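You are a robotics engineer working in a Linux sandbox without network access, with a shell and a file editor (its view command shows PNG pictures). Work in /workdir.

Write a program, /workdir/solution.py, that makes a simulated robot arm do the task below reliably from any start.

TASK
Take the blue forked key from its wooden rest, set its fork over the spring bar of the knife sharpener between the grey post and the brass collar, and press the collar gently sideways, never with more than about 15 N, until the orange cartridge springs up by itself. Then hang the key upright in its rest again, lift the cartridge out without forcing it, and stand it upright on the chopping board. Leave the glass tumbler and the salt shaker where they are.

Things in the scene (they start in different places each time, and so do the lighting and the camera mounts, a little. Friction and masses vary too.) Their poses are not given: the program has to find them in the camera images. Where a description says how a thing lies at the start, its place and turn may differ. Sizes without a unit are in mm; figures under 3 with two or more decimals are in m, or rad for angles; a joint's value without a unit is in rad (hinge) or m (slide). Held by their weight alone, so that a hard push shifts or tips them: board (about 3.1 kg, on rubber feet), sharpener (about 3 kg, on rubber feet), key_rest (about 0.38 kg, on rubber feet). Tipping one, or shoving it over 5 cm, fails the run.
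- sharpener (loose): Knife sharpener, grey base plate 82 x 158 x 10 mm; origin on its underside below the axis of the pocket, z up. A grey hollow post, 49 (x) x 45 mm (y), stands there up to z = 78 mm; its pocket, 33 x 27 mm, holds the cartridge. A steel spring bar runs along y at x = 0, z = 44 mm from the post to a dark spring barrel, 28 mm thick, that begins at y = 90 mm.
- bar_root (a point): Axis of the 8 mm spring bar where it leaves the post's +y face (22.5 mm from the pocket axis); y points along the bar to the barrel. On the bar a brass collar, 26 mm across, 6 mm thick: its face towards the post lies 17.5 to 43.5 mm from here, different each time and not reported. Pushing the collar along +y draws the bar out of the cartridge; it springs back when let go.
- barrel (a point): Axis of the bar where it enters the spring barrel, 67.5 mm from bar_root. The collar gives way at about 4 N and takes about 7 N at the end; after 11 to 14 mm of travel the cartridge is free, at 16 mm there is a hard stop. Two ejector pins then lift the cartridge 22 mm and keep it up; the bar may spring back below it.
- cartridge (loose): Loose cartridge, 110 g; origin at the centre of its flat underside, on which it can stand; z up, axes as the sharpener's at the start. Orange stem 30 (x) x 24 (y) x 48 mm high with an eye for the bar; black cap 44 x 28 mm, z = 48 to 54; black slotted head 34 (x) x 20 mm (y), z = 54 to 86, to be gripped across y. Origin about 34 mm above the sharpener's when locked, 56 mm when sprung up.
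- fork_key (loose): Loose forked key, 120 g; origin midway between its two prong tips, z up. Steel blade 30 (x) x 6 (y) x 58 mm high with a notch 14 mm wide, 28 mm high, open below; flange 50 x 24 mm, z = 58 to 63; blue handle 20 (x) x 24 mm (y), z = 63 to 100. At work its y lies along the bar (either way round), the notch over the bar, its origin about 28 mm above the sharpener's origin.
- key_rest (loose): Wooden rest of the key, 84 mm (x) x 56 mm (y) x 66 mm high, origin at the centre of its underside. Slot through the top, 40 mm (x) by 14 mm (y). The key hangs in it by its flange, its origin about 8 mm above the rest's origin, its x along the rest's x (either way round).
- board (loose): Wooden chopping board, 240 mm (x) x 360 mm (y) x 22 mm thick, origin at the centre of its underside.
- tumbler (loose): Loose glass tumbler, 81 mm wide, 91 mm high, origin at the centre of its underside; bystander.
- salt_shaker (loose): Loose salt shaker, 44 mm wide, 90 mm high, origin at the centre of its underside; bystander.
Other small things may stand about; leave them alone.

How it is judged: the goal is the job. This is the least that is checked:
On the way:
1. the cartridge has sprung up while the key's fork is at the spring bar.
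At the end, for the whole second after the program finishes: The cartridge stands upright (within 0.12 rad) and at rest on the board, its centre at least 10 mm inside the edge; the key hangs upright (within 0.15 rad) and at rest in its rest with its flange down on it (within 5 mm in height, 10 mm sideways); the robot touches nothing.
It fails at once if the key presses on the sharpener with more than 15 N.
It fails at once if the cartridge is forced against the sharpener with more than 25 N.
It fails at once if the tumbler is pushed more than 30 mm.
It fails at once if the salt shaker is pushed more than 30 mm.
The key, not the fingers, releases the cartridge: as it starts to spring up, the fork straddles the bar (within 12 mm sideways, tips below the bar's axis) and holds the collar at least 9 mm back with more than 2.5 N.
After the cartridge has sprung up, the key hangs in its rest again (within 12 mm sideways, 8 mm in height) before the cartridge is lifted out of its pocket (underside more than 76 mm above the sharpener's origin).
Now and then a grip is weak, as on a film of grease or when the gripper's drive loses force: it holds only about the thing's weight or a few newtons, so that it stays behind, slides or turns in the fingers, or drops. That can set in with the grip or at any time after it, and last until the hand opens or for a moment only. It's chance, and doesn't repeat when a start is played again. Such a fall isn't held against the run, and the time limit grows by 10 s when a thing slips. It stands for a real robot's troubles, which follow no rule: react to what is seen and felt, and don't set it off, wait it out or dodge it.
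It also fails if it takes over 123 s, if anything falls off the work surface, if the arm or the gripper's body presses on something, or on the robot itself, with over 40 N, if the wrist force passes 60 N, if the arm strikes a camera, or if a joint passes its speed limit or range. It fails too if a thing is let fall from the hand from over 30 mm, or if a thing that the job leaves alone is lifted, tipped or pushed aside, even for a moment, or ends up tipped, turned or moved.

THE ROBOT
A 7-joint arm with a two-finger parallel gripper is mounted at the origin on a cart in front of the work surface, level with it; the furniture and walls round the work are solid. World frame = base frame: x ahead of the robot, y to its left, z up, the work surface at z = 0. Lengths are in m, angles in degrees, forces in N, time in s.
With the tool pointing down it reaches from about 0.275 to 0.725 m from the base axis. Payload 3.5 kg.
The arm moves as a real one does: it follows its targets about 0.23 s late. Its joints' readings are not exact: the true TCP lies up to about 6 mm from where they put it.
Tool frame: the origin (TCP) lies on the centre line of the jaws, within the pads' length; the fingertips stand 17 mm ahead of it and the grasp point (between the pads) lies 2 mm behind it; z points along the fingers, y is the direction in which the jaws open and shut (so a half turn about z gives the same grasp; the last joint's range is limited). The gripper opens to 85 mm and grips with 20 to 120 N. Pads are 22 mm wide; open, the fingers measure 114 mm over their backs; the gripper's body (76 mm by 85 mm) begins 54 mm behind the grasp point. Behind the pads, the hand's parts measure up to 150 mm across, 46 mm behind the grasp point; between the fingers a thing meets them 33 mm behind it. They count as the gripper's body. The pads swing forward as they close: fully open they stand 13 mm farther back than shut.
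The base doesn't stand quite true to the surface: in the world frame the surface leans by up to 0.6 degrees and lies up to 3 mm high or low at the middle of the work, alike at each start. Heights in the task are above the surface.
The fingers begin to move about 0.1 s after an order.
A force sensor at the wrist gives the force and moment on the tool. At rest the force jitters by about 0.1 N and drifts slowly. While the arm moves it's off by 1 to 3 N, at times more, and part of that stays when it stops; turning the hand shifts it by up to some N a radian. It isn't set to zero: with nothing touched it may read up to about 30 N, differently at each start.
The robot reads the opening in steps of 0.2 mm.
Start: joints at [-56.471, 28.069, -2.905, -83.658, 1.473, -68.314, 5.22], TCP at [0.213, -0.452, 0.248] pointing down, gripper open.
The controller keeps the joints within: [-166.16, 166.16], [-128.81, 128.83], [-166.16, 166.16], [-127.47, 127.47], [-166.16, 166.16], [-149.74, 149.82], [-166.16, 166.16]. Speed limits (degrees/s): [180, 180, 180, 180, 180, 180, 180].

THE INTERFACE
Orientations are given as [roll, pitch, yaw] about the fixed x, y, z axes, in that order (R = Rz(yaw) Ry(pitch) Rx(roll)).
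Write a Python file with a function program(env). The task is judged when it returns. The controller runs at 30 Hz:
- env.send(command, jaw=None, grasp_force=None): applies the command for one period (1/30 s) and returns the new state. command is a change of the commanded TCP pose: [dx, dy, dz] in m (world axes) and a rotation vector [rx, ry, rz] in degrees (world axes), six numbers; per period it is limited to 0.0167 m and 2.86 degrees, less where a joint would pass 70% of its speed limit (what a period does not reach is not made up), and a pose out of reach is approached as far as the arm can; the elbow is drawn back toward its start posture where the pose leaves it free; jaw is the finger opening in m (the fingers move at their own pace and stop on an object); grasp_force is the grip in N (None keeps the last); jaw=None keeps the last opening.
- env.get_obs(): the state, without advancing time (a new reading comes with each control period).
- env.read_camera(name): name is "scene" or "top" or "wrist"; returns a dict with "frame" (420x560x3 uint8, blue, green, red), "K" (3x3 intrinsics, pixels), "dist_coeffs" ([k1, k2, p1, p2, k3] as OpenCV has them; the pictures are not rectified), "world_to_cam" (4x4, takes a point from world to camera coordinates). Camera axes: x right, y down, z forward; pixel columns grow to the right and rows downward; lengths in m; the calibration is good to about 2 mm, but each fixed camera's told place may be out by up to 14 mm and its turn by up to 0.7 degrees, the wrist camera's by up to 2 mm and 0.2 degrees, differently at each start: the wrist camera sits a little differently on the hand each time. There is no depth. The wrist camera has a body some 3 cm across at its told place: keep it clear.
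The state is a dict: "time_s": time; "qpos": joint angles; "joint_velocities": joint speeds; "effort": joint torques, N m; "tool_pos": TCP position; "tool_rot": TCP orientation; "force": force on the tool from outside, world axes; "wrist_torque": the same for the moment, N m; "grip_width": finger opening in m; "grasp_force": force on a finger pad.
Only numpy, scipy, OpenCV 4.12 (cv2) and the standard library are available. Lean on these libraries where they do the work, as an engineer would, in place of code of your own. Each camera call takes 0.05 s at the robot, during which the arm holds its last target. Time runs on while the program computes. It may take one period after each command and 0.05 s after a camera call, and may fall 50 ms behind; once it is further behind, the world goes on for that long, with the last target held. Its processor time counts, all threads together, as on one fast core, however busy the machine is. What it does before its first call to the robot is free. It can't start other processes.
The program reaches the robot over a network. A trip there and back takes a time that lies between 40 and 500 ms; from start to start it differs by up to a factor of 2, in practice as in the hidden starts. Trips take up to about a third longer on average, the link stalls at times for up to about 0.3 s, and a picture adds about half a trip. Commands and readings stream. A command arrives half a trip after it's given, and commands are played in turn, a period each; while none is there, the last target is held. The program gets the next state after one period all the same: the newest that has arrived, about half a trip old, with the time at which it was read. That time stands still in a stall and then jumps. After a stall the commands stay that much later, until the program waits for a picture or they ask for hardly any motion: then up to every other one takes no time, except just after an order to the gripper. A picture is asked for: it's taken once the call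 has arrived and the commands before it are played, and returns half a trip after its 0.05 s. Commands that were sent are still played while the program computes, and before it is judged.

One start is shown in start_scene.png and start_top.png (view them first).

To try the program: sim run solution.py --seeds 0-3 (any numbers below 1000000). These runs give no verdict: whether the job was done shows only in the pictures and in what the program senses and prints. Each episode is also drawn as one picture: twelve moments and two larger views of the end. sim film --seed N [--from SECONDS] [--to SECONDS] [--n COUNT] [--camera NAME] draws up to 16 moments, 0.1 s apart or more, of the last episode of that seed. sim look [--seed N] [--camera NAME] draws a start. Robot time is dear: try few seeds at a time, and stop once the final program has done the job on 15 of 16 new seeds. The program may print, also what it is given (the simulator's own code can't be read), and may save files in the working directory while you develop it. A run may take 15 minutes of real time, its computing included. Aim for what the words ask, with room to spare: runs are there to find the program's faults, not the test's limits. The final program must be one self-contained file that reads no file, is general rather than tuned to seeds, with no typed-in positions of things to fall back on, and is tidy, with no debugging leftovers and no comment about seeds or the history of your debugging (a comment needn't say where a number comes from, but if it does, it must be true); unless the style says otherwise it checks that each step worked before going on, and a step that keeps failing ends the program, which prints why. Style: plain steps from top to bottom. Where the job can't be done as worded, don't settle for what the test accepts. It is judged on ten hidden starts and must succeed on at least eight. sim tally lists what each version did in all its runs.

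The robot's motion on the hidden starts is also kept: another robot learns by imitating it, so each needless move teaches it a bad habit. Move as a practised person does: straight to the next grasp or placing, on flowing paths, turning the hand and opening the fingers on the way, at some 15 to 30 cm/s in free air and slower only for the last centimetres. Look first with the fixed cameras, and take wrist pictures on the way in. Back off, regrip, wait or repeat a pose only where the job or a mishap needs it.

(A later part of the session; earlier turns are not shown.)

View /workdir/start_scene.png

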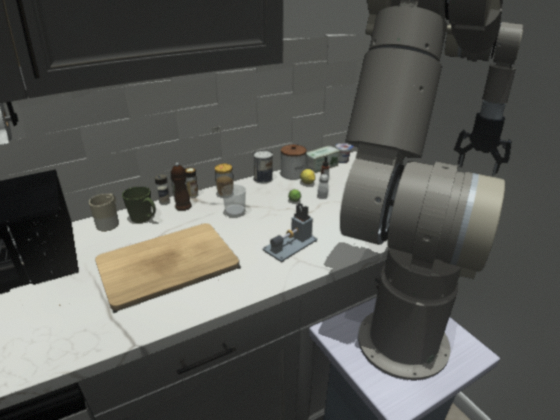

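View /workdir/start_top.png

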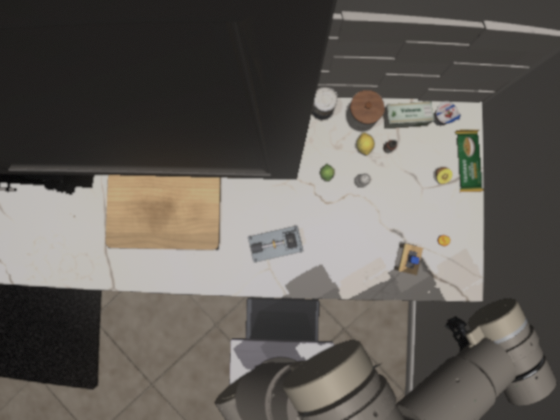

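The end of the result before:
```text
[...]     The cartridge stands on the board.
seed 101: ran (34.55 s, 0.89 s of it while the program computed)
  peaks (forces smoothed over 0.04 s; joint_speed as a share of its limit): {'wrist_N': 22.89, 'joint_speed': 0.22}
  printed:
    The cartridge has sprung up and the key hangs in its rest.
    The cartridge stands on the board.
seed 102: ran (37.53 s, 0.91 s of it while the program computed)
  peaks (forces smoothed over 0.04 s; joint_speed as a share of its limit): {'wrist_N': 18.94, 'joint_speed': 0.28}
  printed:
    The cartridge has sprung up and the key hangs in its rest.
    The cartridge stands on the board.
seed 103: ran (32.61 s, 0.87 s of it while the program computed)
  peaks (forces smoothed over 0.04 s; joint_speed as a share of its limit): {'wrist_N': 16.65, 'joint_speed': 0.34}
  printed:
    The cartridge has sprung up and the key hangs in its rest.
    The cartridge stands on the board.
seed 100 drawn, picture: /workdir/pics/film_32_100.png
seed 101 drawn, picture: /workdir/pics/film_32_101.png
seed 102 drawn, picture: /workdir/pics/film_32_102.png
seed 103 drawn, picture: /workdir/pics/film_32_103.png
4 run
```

```bash
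cd /workdir && cat > ends.py <<'E'
import sys,glob,cv2,numpy as np
ims=[]
for s in sys.argv[1:]:
    f=sorted(glob.glob(f'pics/film_*_{s}.png'),key=lambda f:int(f.split('_')[1]))[-1];i=cv2.imread(f)[675:];cv2.putText(i,s,(200,30),0,1,(0,0,255),2);ims.append(i)
cv2.imwrite('m.png',np.vstack(ims))
E
python3 ends.py 100 101 102 103
```

View /workdir/m.png

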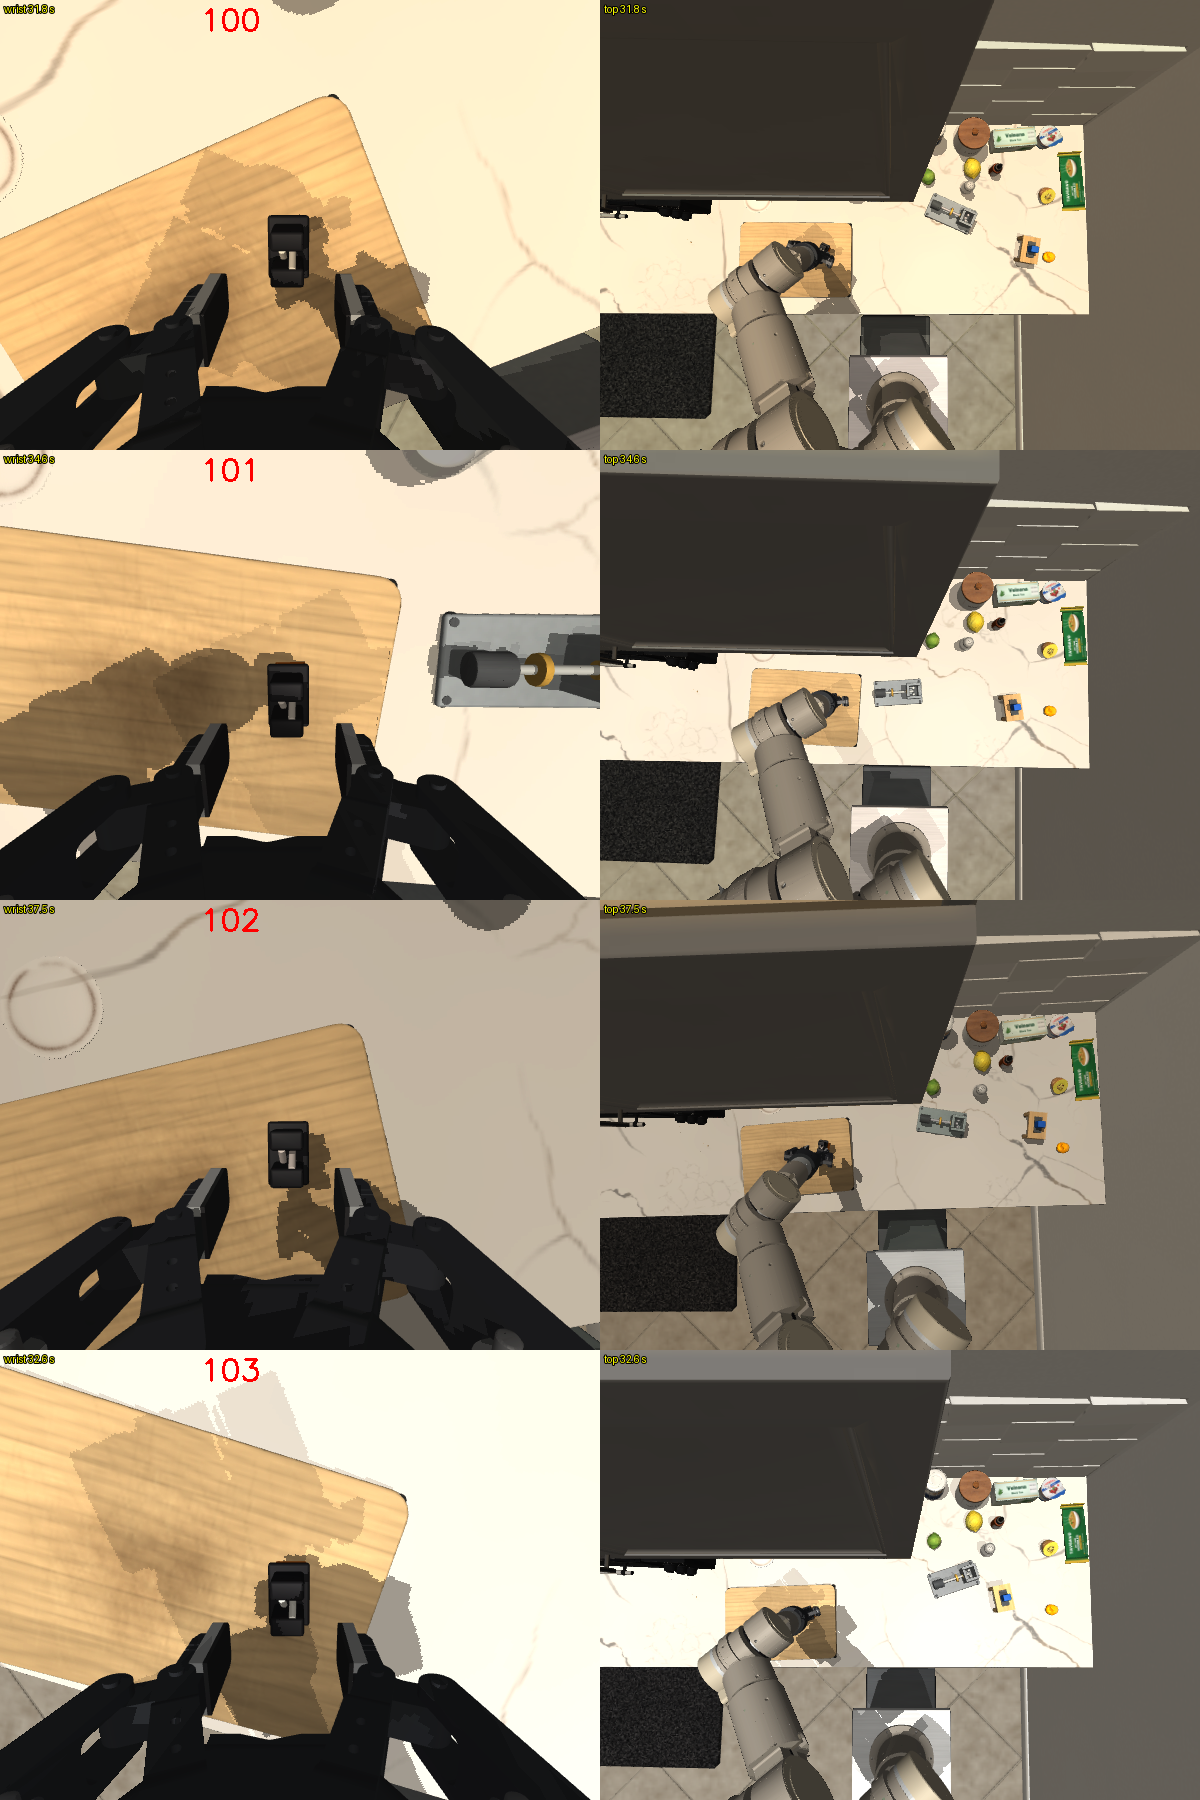

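```bash
cd /workdir && sim run solution.py --seeds 104-109 | grep -v drawn; python3 ends.py 104 105 106 107 108 109; python3 -c "
import cv2;i=cv2.imread('m.png');h=len(i)//2;import numpy as np;cv2.imwrite('m.png',np.hstack([i[:h],i[h:]]))"
python3 - <<'E'
import pickle,numpy as np
for r in (9,10,11,12,13,14,20,22,23,24,25):
    l,p=pickle.load(open(f'/workdir/data/run{r}.pkl','rb'))
    F=np.array([o['force'] for c,o,j in l]);P=np.array([o['tool_pos'] for c,o,j in l]);out=[]
    cl=[i for i,(c,o,j) in enumerate(l) if j==0]
    for a in cl:
        b=next((i for i in range(a+1,len(l)) if l[i][2]),len(l)-1)+12
        b=min(b,len(l)-1)
        if b-a<70: continue
        d=lambda s,e:round(max(np.linalg.norm(F[i]-np.median(F[max(i-75,0):i-30],0)) for i in range(s,e)),1)
        out.append((d(a,b-30),d(b-30,b)))
    print(r,[(float(a),float(b)) for a,b in out])
E
```

View /workdir/m.png

```text
seed 104: ran (32.92 s, 0.8 s of it while the program computed)
  peaks (forces smoothed over 0.04 s; joint_speed as a share of its limit): {'wrist_N': 18.97, 'joint_speed': 0.28}
  printed:
    The cartridge has sprung up and the key hangs in its rest.
    The cartridge stands on the board.
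seed 105: ran (92.92 s, 13.14 s of it while the program computed)
  peaks (forces smoothed over 0.04 s; joint_speed as a share of its limit): {'wrist_N': 9.21, 'joint_speed': 0.57}
  printed:
    The grip gave way while the key was still in its slot: taking it anew.
    The grip on the key is not sound: hanging it up to take it anew.
    The cartridge has sprung up and the key hangs in its rest.
    Looking for the cartridge: it slipped out of the fingers.
    Looking for the cartridge: the fingers missed it.
    Looking for the cartridge: the fingers missed it.
    Looking for the cartridge: the fingers missed it.
    Stopped: the arm has no way to where it must go.
seed 106: ran (37.78 s, 0.89 s of it while the program computed)
  peaks (forces smoothed over 0.04 s; joint_speed as a share of its limit): {'wrist_N': 13.31, 'joint_speed': 0.56}
  printed:
    The cartridge has sprung up and the key hangs in its rest.
    Looking for the cartridge: it does not stand where it was put.
    Stopped: the arm cannot get there past the wall cabinet.
seed 107: ran (32.56 s, 0.98 s of it while the program computed)
  peaks (forces smoothed over 0.04 s; joint_speed as a share of its limit): {'wrist_N': 18.61, 'joint_speed': 0.35}
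  printed:
    The cartridge has sprung up and the key hangs in its rest.
    The cartridge stands on the board.
seed 108: ran (30.07 s, 0.7 s of it while the program computed)
  peaks (forces smoothed over 0.04 s; joint_speed as a share of its limit): {'wrist_N': 7.14, 'joint_speed': 0.28}
  printed:
    The cartridge has sprung up and the key hangs in its rest.
    The cartridge stands on the board.
seed 109: ran (30.62 s, 0.7 s of it while the program computed)
  peaks (forces smoothed over 0.04 s; joint_speed as a share of its limit): {'wrist_N': 12.17, 'joint_speed': 0.28}
  printed:
    The cartridge has sprung up and the key hangs in its rest.
    The cartridge stands on the board.
6 run
9 [(11.7, 1.0), (2.3, 20.2)]
10 [(11.9, 1.6), (3.1, 14.4)]
11 [(16.7, 2.7)]
12 [(16.8, 1.3), (2.0, 19.6)]
13 [(12.4, 17.7), (3.0, 16.1)]
14 [(17.2, 2.1), (2.2, 24.2)]
20 [(7.6, 2.6), (7.0, 20.4), (8.4, 1.2), (9.3, 1.7), (2.4, 19.4)]
22 [(14.9, 1.3)]
23 [(11.3, 1.3), (4.1, 15.1)]
24 [(9.4, 2.2), (8.3, 20.1)]
25 [(12.8, 1.3), (20.4, 1.4), (3.1, 20.8)]
```

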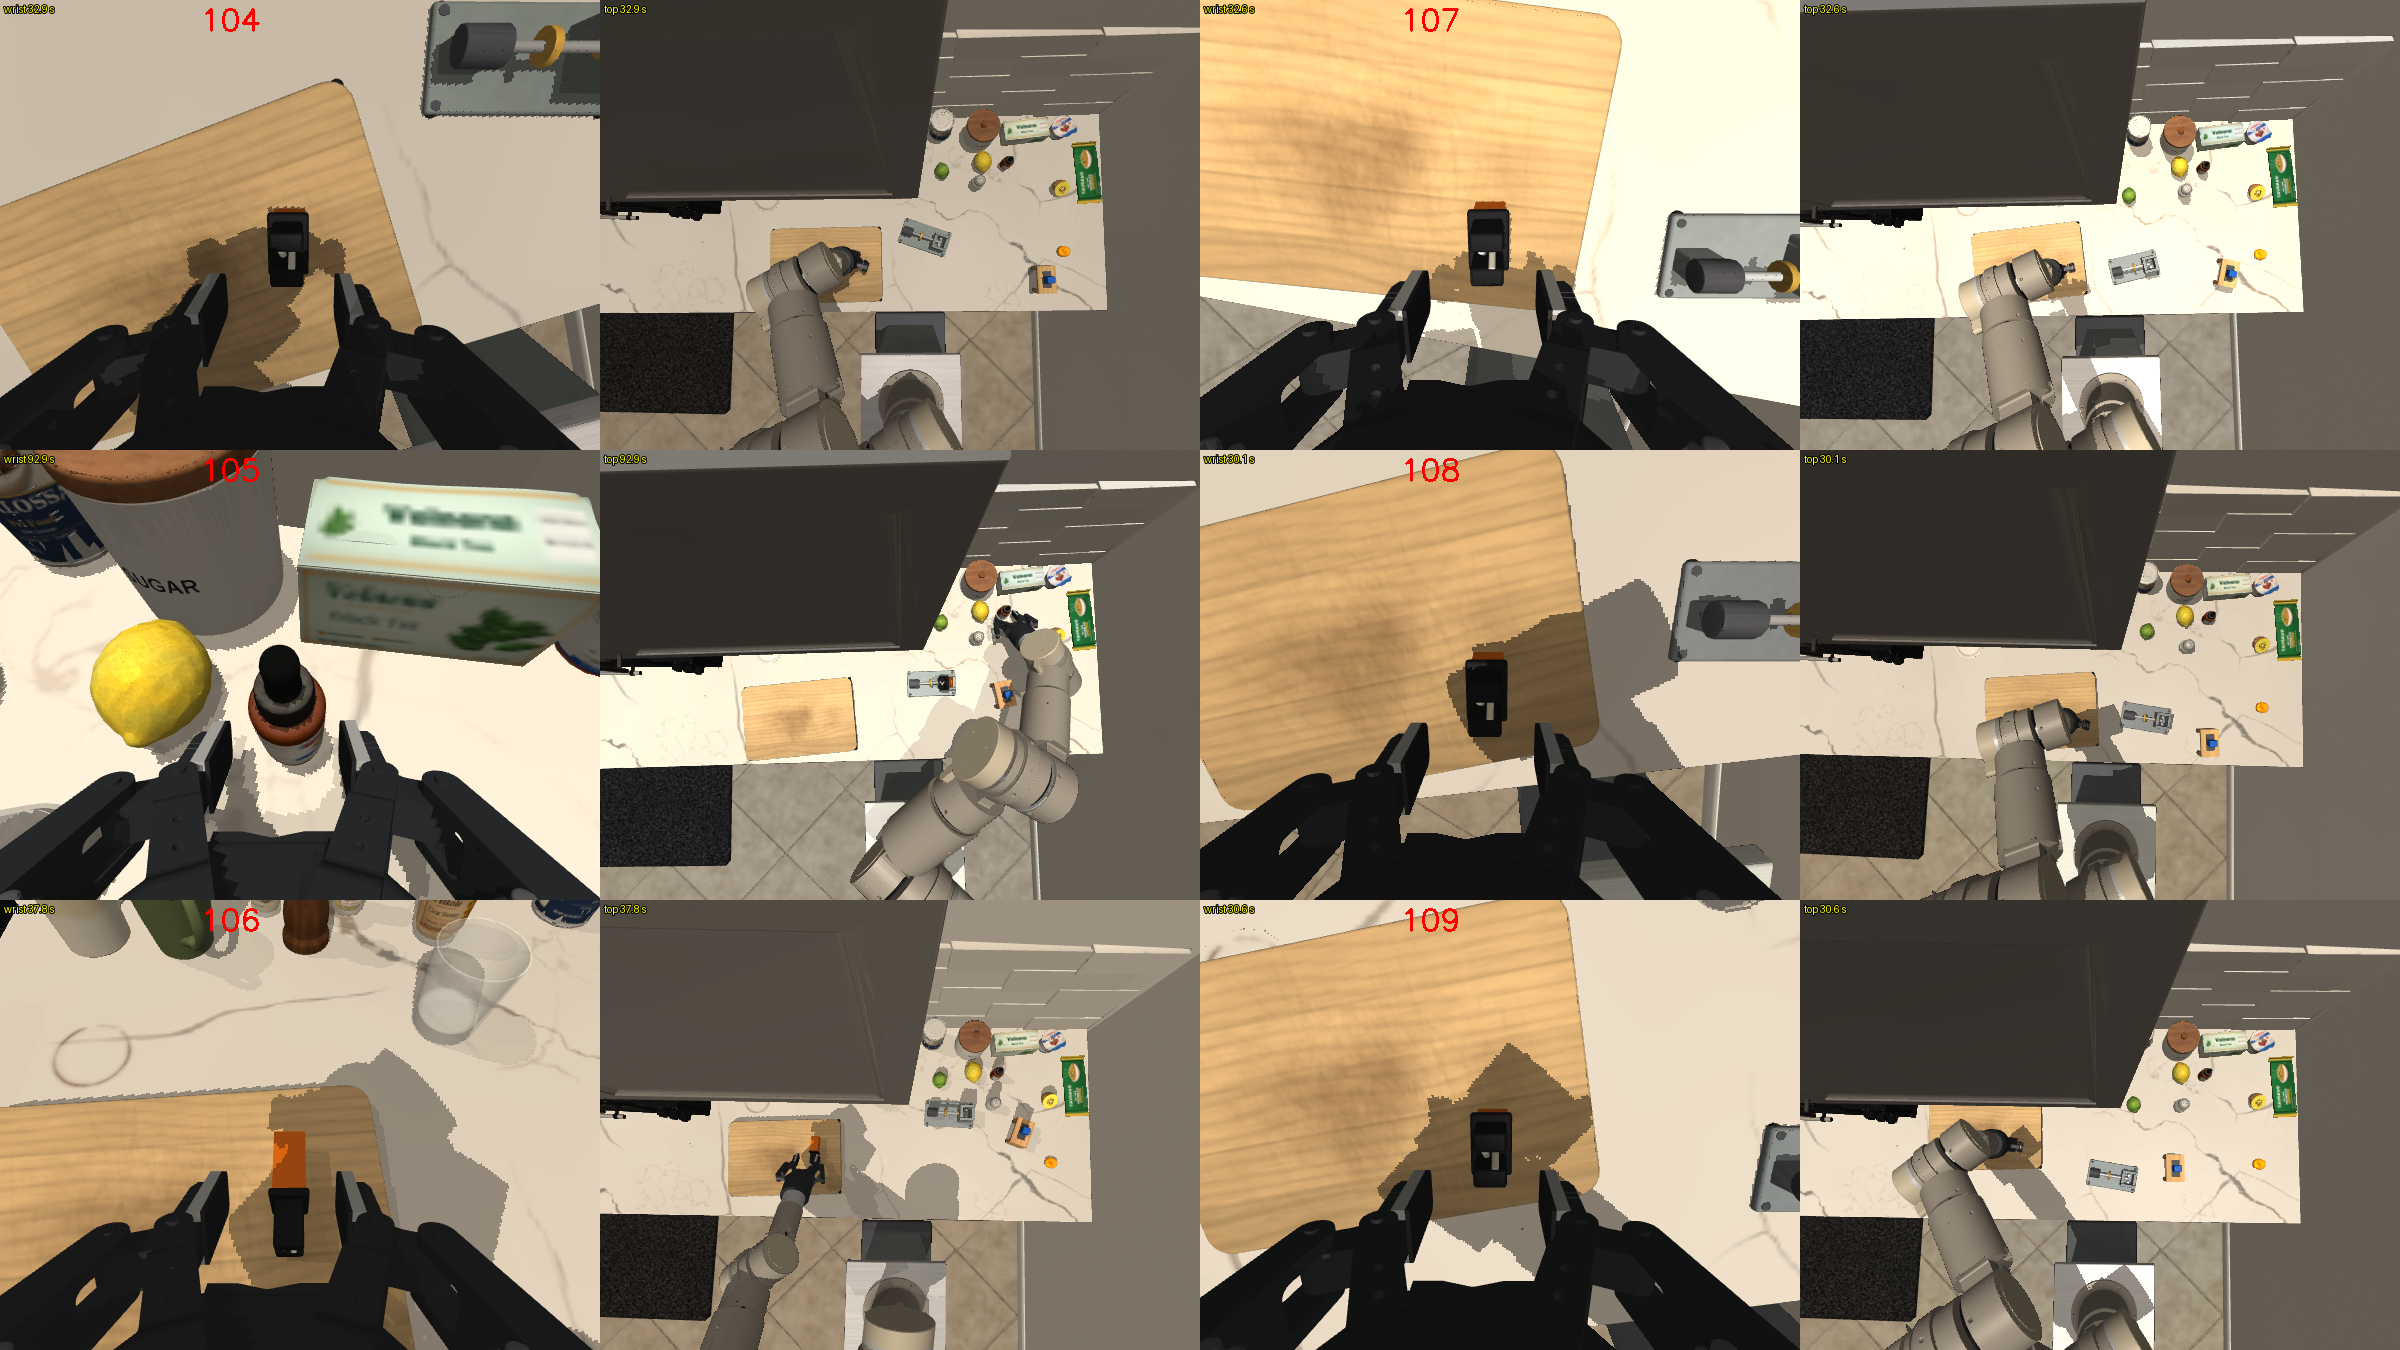

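```bash
cd /workdir && sim film --seed 106 --from 23.5 --to 38 --n 16 --camera wrist; sim film --seed 105 --from 38 --to 62 --n 16 --camera wrist; sim tally | tail -3
python3 - <<'E'
import pickle,numpy as np
for r in (11,12,14,22,25):
    l,p=pickle.load(open(f'/workdir/data/run{r}.pkl','rb'))
    F=np.array([o['force'] for c,o,j in l])
    cl=[i for i,(c,o,j) in enumerate(l) if j==0]
    a=cl[1 if r==25 else 0];b=next(i for i in range(a+1,len(l)) if l[i][2])
    i=max(range(a,b-20),key=lambda i:np.linalg.norm(F[i]-np.median(F[max(i-75,0):i-30],0)))
    print(r,'grip at',l[a][1]['time_s'])
    for k in range(i-9,i+10,3):o=l[k][1];print('  ',round(o['time_s'],2),np.round(np.array(o['tool_pos'])*1e3),np.round(F[k]-F[i-40],1),round(o['grip_width']*1e3,1))
E
```

```text
picture: /workdir/pics/part_4_106.png
picture: /workdir/pics/part_5_105.png
version 14, dev.py: 1 runs, on seeds 6; peak wrist force 18 N, highest fall 0 mm, largest shift of a thing to be left alone 0 mm
version 15, dev.py: 1 runs, on seeds 1; peak wrist force 18 N, highest fall 0 mm, largest shift of a thing to be left alone 0 mm
version 16, solution.py as it stands: 10 runs, on seeds 100-109; peak wrist force 23 N, highest fall 4 mm, largest shift of a thing to be left alone 0 mm
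Traceback (most recent call last):
  File "<stdin>", line 6, in <module>
StopIteration
```

View /workdir/pics/part_4_106.png

View /workdir/pics/part_5_105.png

```bash
cd /workdir && python3 - <<'E'
import pickle,numpy as np
for r in (12,14,22,25):
    l,p=pickle.load(open(f'/workdir/data/run{r}.pkl','rb'))
    F=np.array([o['force'] for c,o,j in l])
    cl=[i for i,(c,o,j) in enumerate(l) if j==0]
    a=cl[1 if r==25 else 0];b=next(i for i in range(a+1,len(l)) if l[i][2])
    i=max(range(a,b-20),key=lambda i:np.linalg.norm(F[i]-np.median(F[max(i-75,0):i-30],0)))
    print(r,'grip at',l[a][1]['time_s'])
    for k in range(i-9,i+10,3):o=l[k][1];print('  ',round(o['time_s'],2),np.round(np.array(o['tool_pos'])*1e3),np.round(F[k]-F[i-40],1),round(o['grip_width']*1e3,1))
E
```

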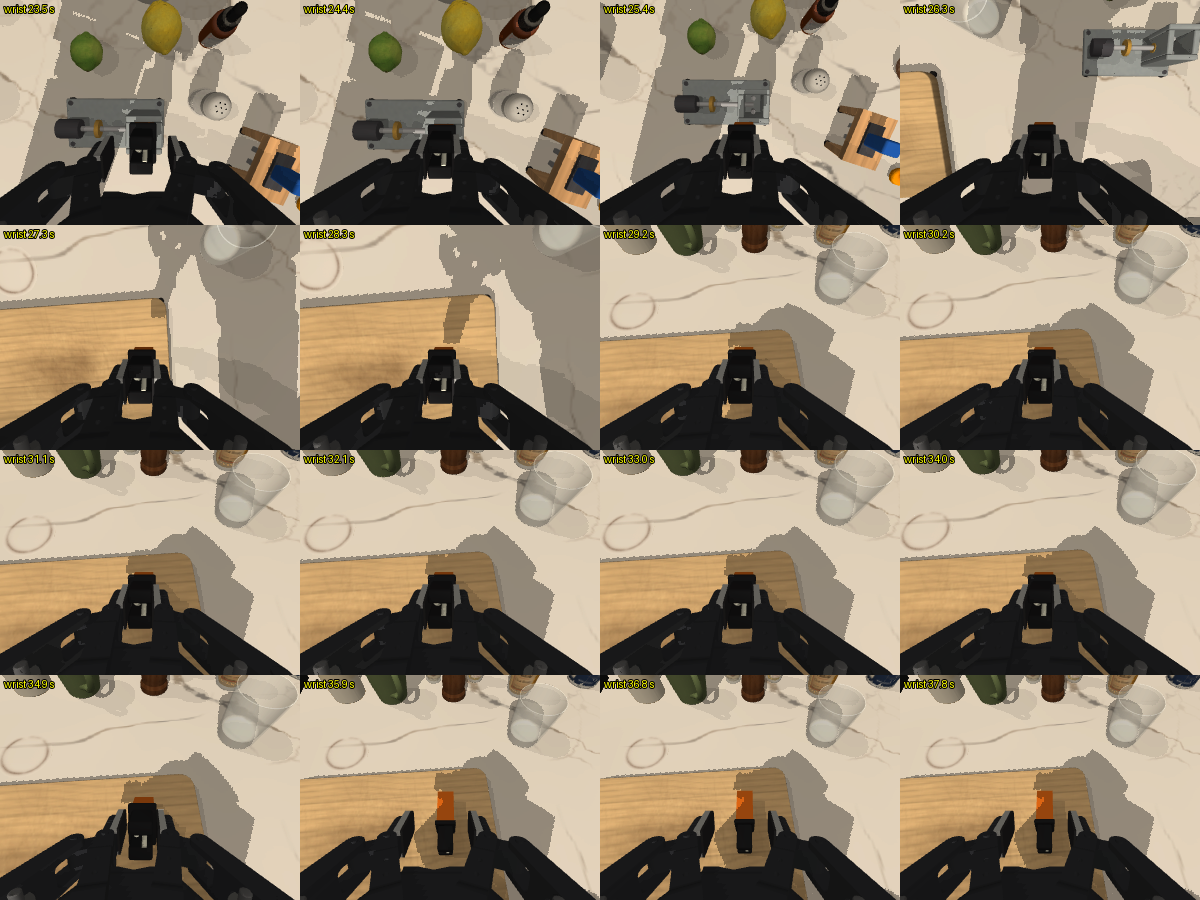

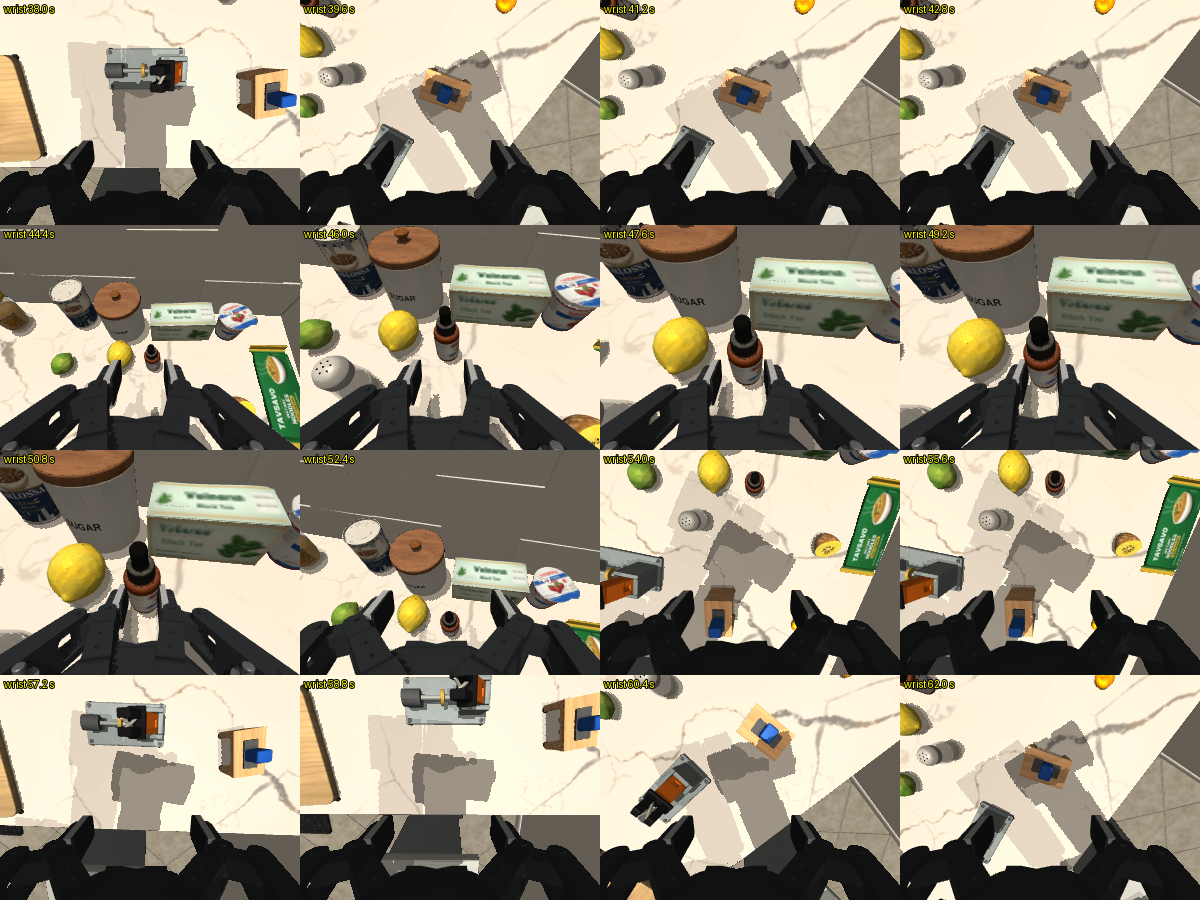

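```text
12 grip at 4.2583
   5.37 [ 510. -384.   96.] [-1.1  1.7 12.7] 19.1
   5.46 [ 510. -384.   96.] [-1.3  2.1 14.5] 19.1
   5.56 [ 510. -384.   96.] [-1.6  2.5 16.3] 19.1
   5.64 [ 510. -384.   96.] [-1.8  2.8 17.4] 19.1
   5.76 [ 509. -384.   96.] [ 1.2 -0.7 -0.3] 19.1
   5.85 [ 507. -381.  100.] [-0.2  1.  -2.2] 19.1
   5.96 [ 508. -383.  117.] [ 0.3  0.2 -0.9] 19.1
14 grip at 5.0
   5.55 [ 537. -275.   97.] [-0.  -0.6 -1.2] 28.1
   5.66 [ 537. -275.   97.] [-2.3  1.3  4.5] 19.1
   5.74 [ 537. -275.   97.] [-3.4  2.7 10.7] 19.1
   5.84 [ 537. -275.   97.] [-4.4  3.6 15. ] 19.1
   5.92 [ 537. -275.   97.] [-4.2  3.2 13.7] 19.1
   6.04 [ 537. -275.   97.] [-4.2  3.3 13.8] 19.1
   6.16 [ 537. -275.   97.] [-4.   2.9 11.9] 19.1
22 grip at 5.2
   5.61 [ 520. -379.   95.] [-0.3 -0.1 -0.8] 50.0
   5.7 [ 520. -379.   95.] [-0.2 -0.2 -1. ] 46.5
   5.79 [ 520. -379.   95.] [-0.2 -0.2 -1.1] 33.0
   5.88 [ 520. -379.   95.] [-0.3  1.4 14. ] 19.4
   5.96 [ 520. -379.   95.] [-1.1 -0.2  7.7] 19.1
   6.03 [ 520. -379.   95.] [-1.2 -0.2  5.3] 19.1
   6.21 [ 520. -379.   95.] [-1.3 -0.   7. ] 19.1
25 grip at 29.9083
   30.11 [ 464. -468.   97.] [-0.4 -0.5  0.7] 50.0
   30.24 [ 464. -468.   96.] [-0.2 -0.1  0.1] 47.6
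   30.32 [ 464. -467.   95.] [-0.2 -0.2  0.1] 35.5
   30.43 [ 464. -467.   95.] [ 0.8  2.5 20.2] 19.4
   30.53 [ 464. -468.   95.] [-0.   0.2  5. ] 19.1
   30.64 [ 464. -468.   95.] [-0.5  0.3  1.2] 19.1
   30.74 [ 464. -468.   95.] [-0.9  0.8  1. ] 19.1
```

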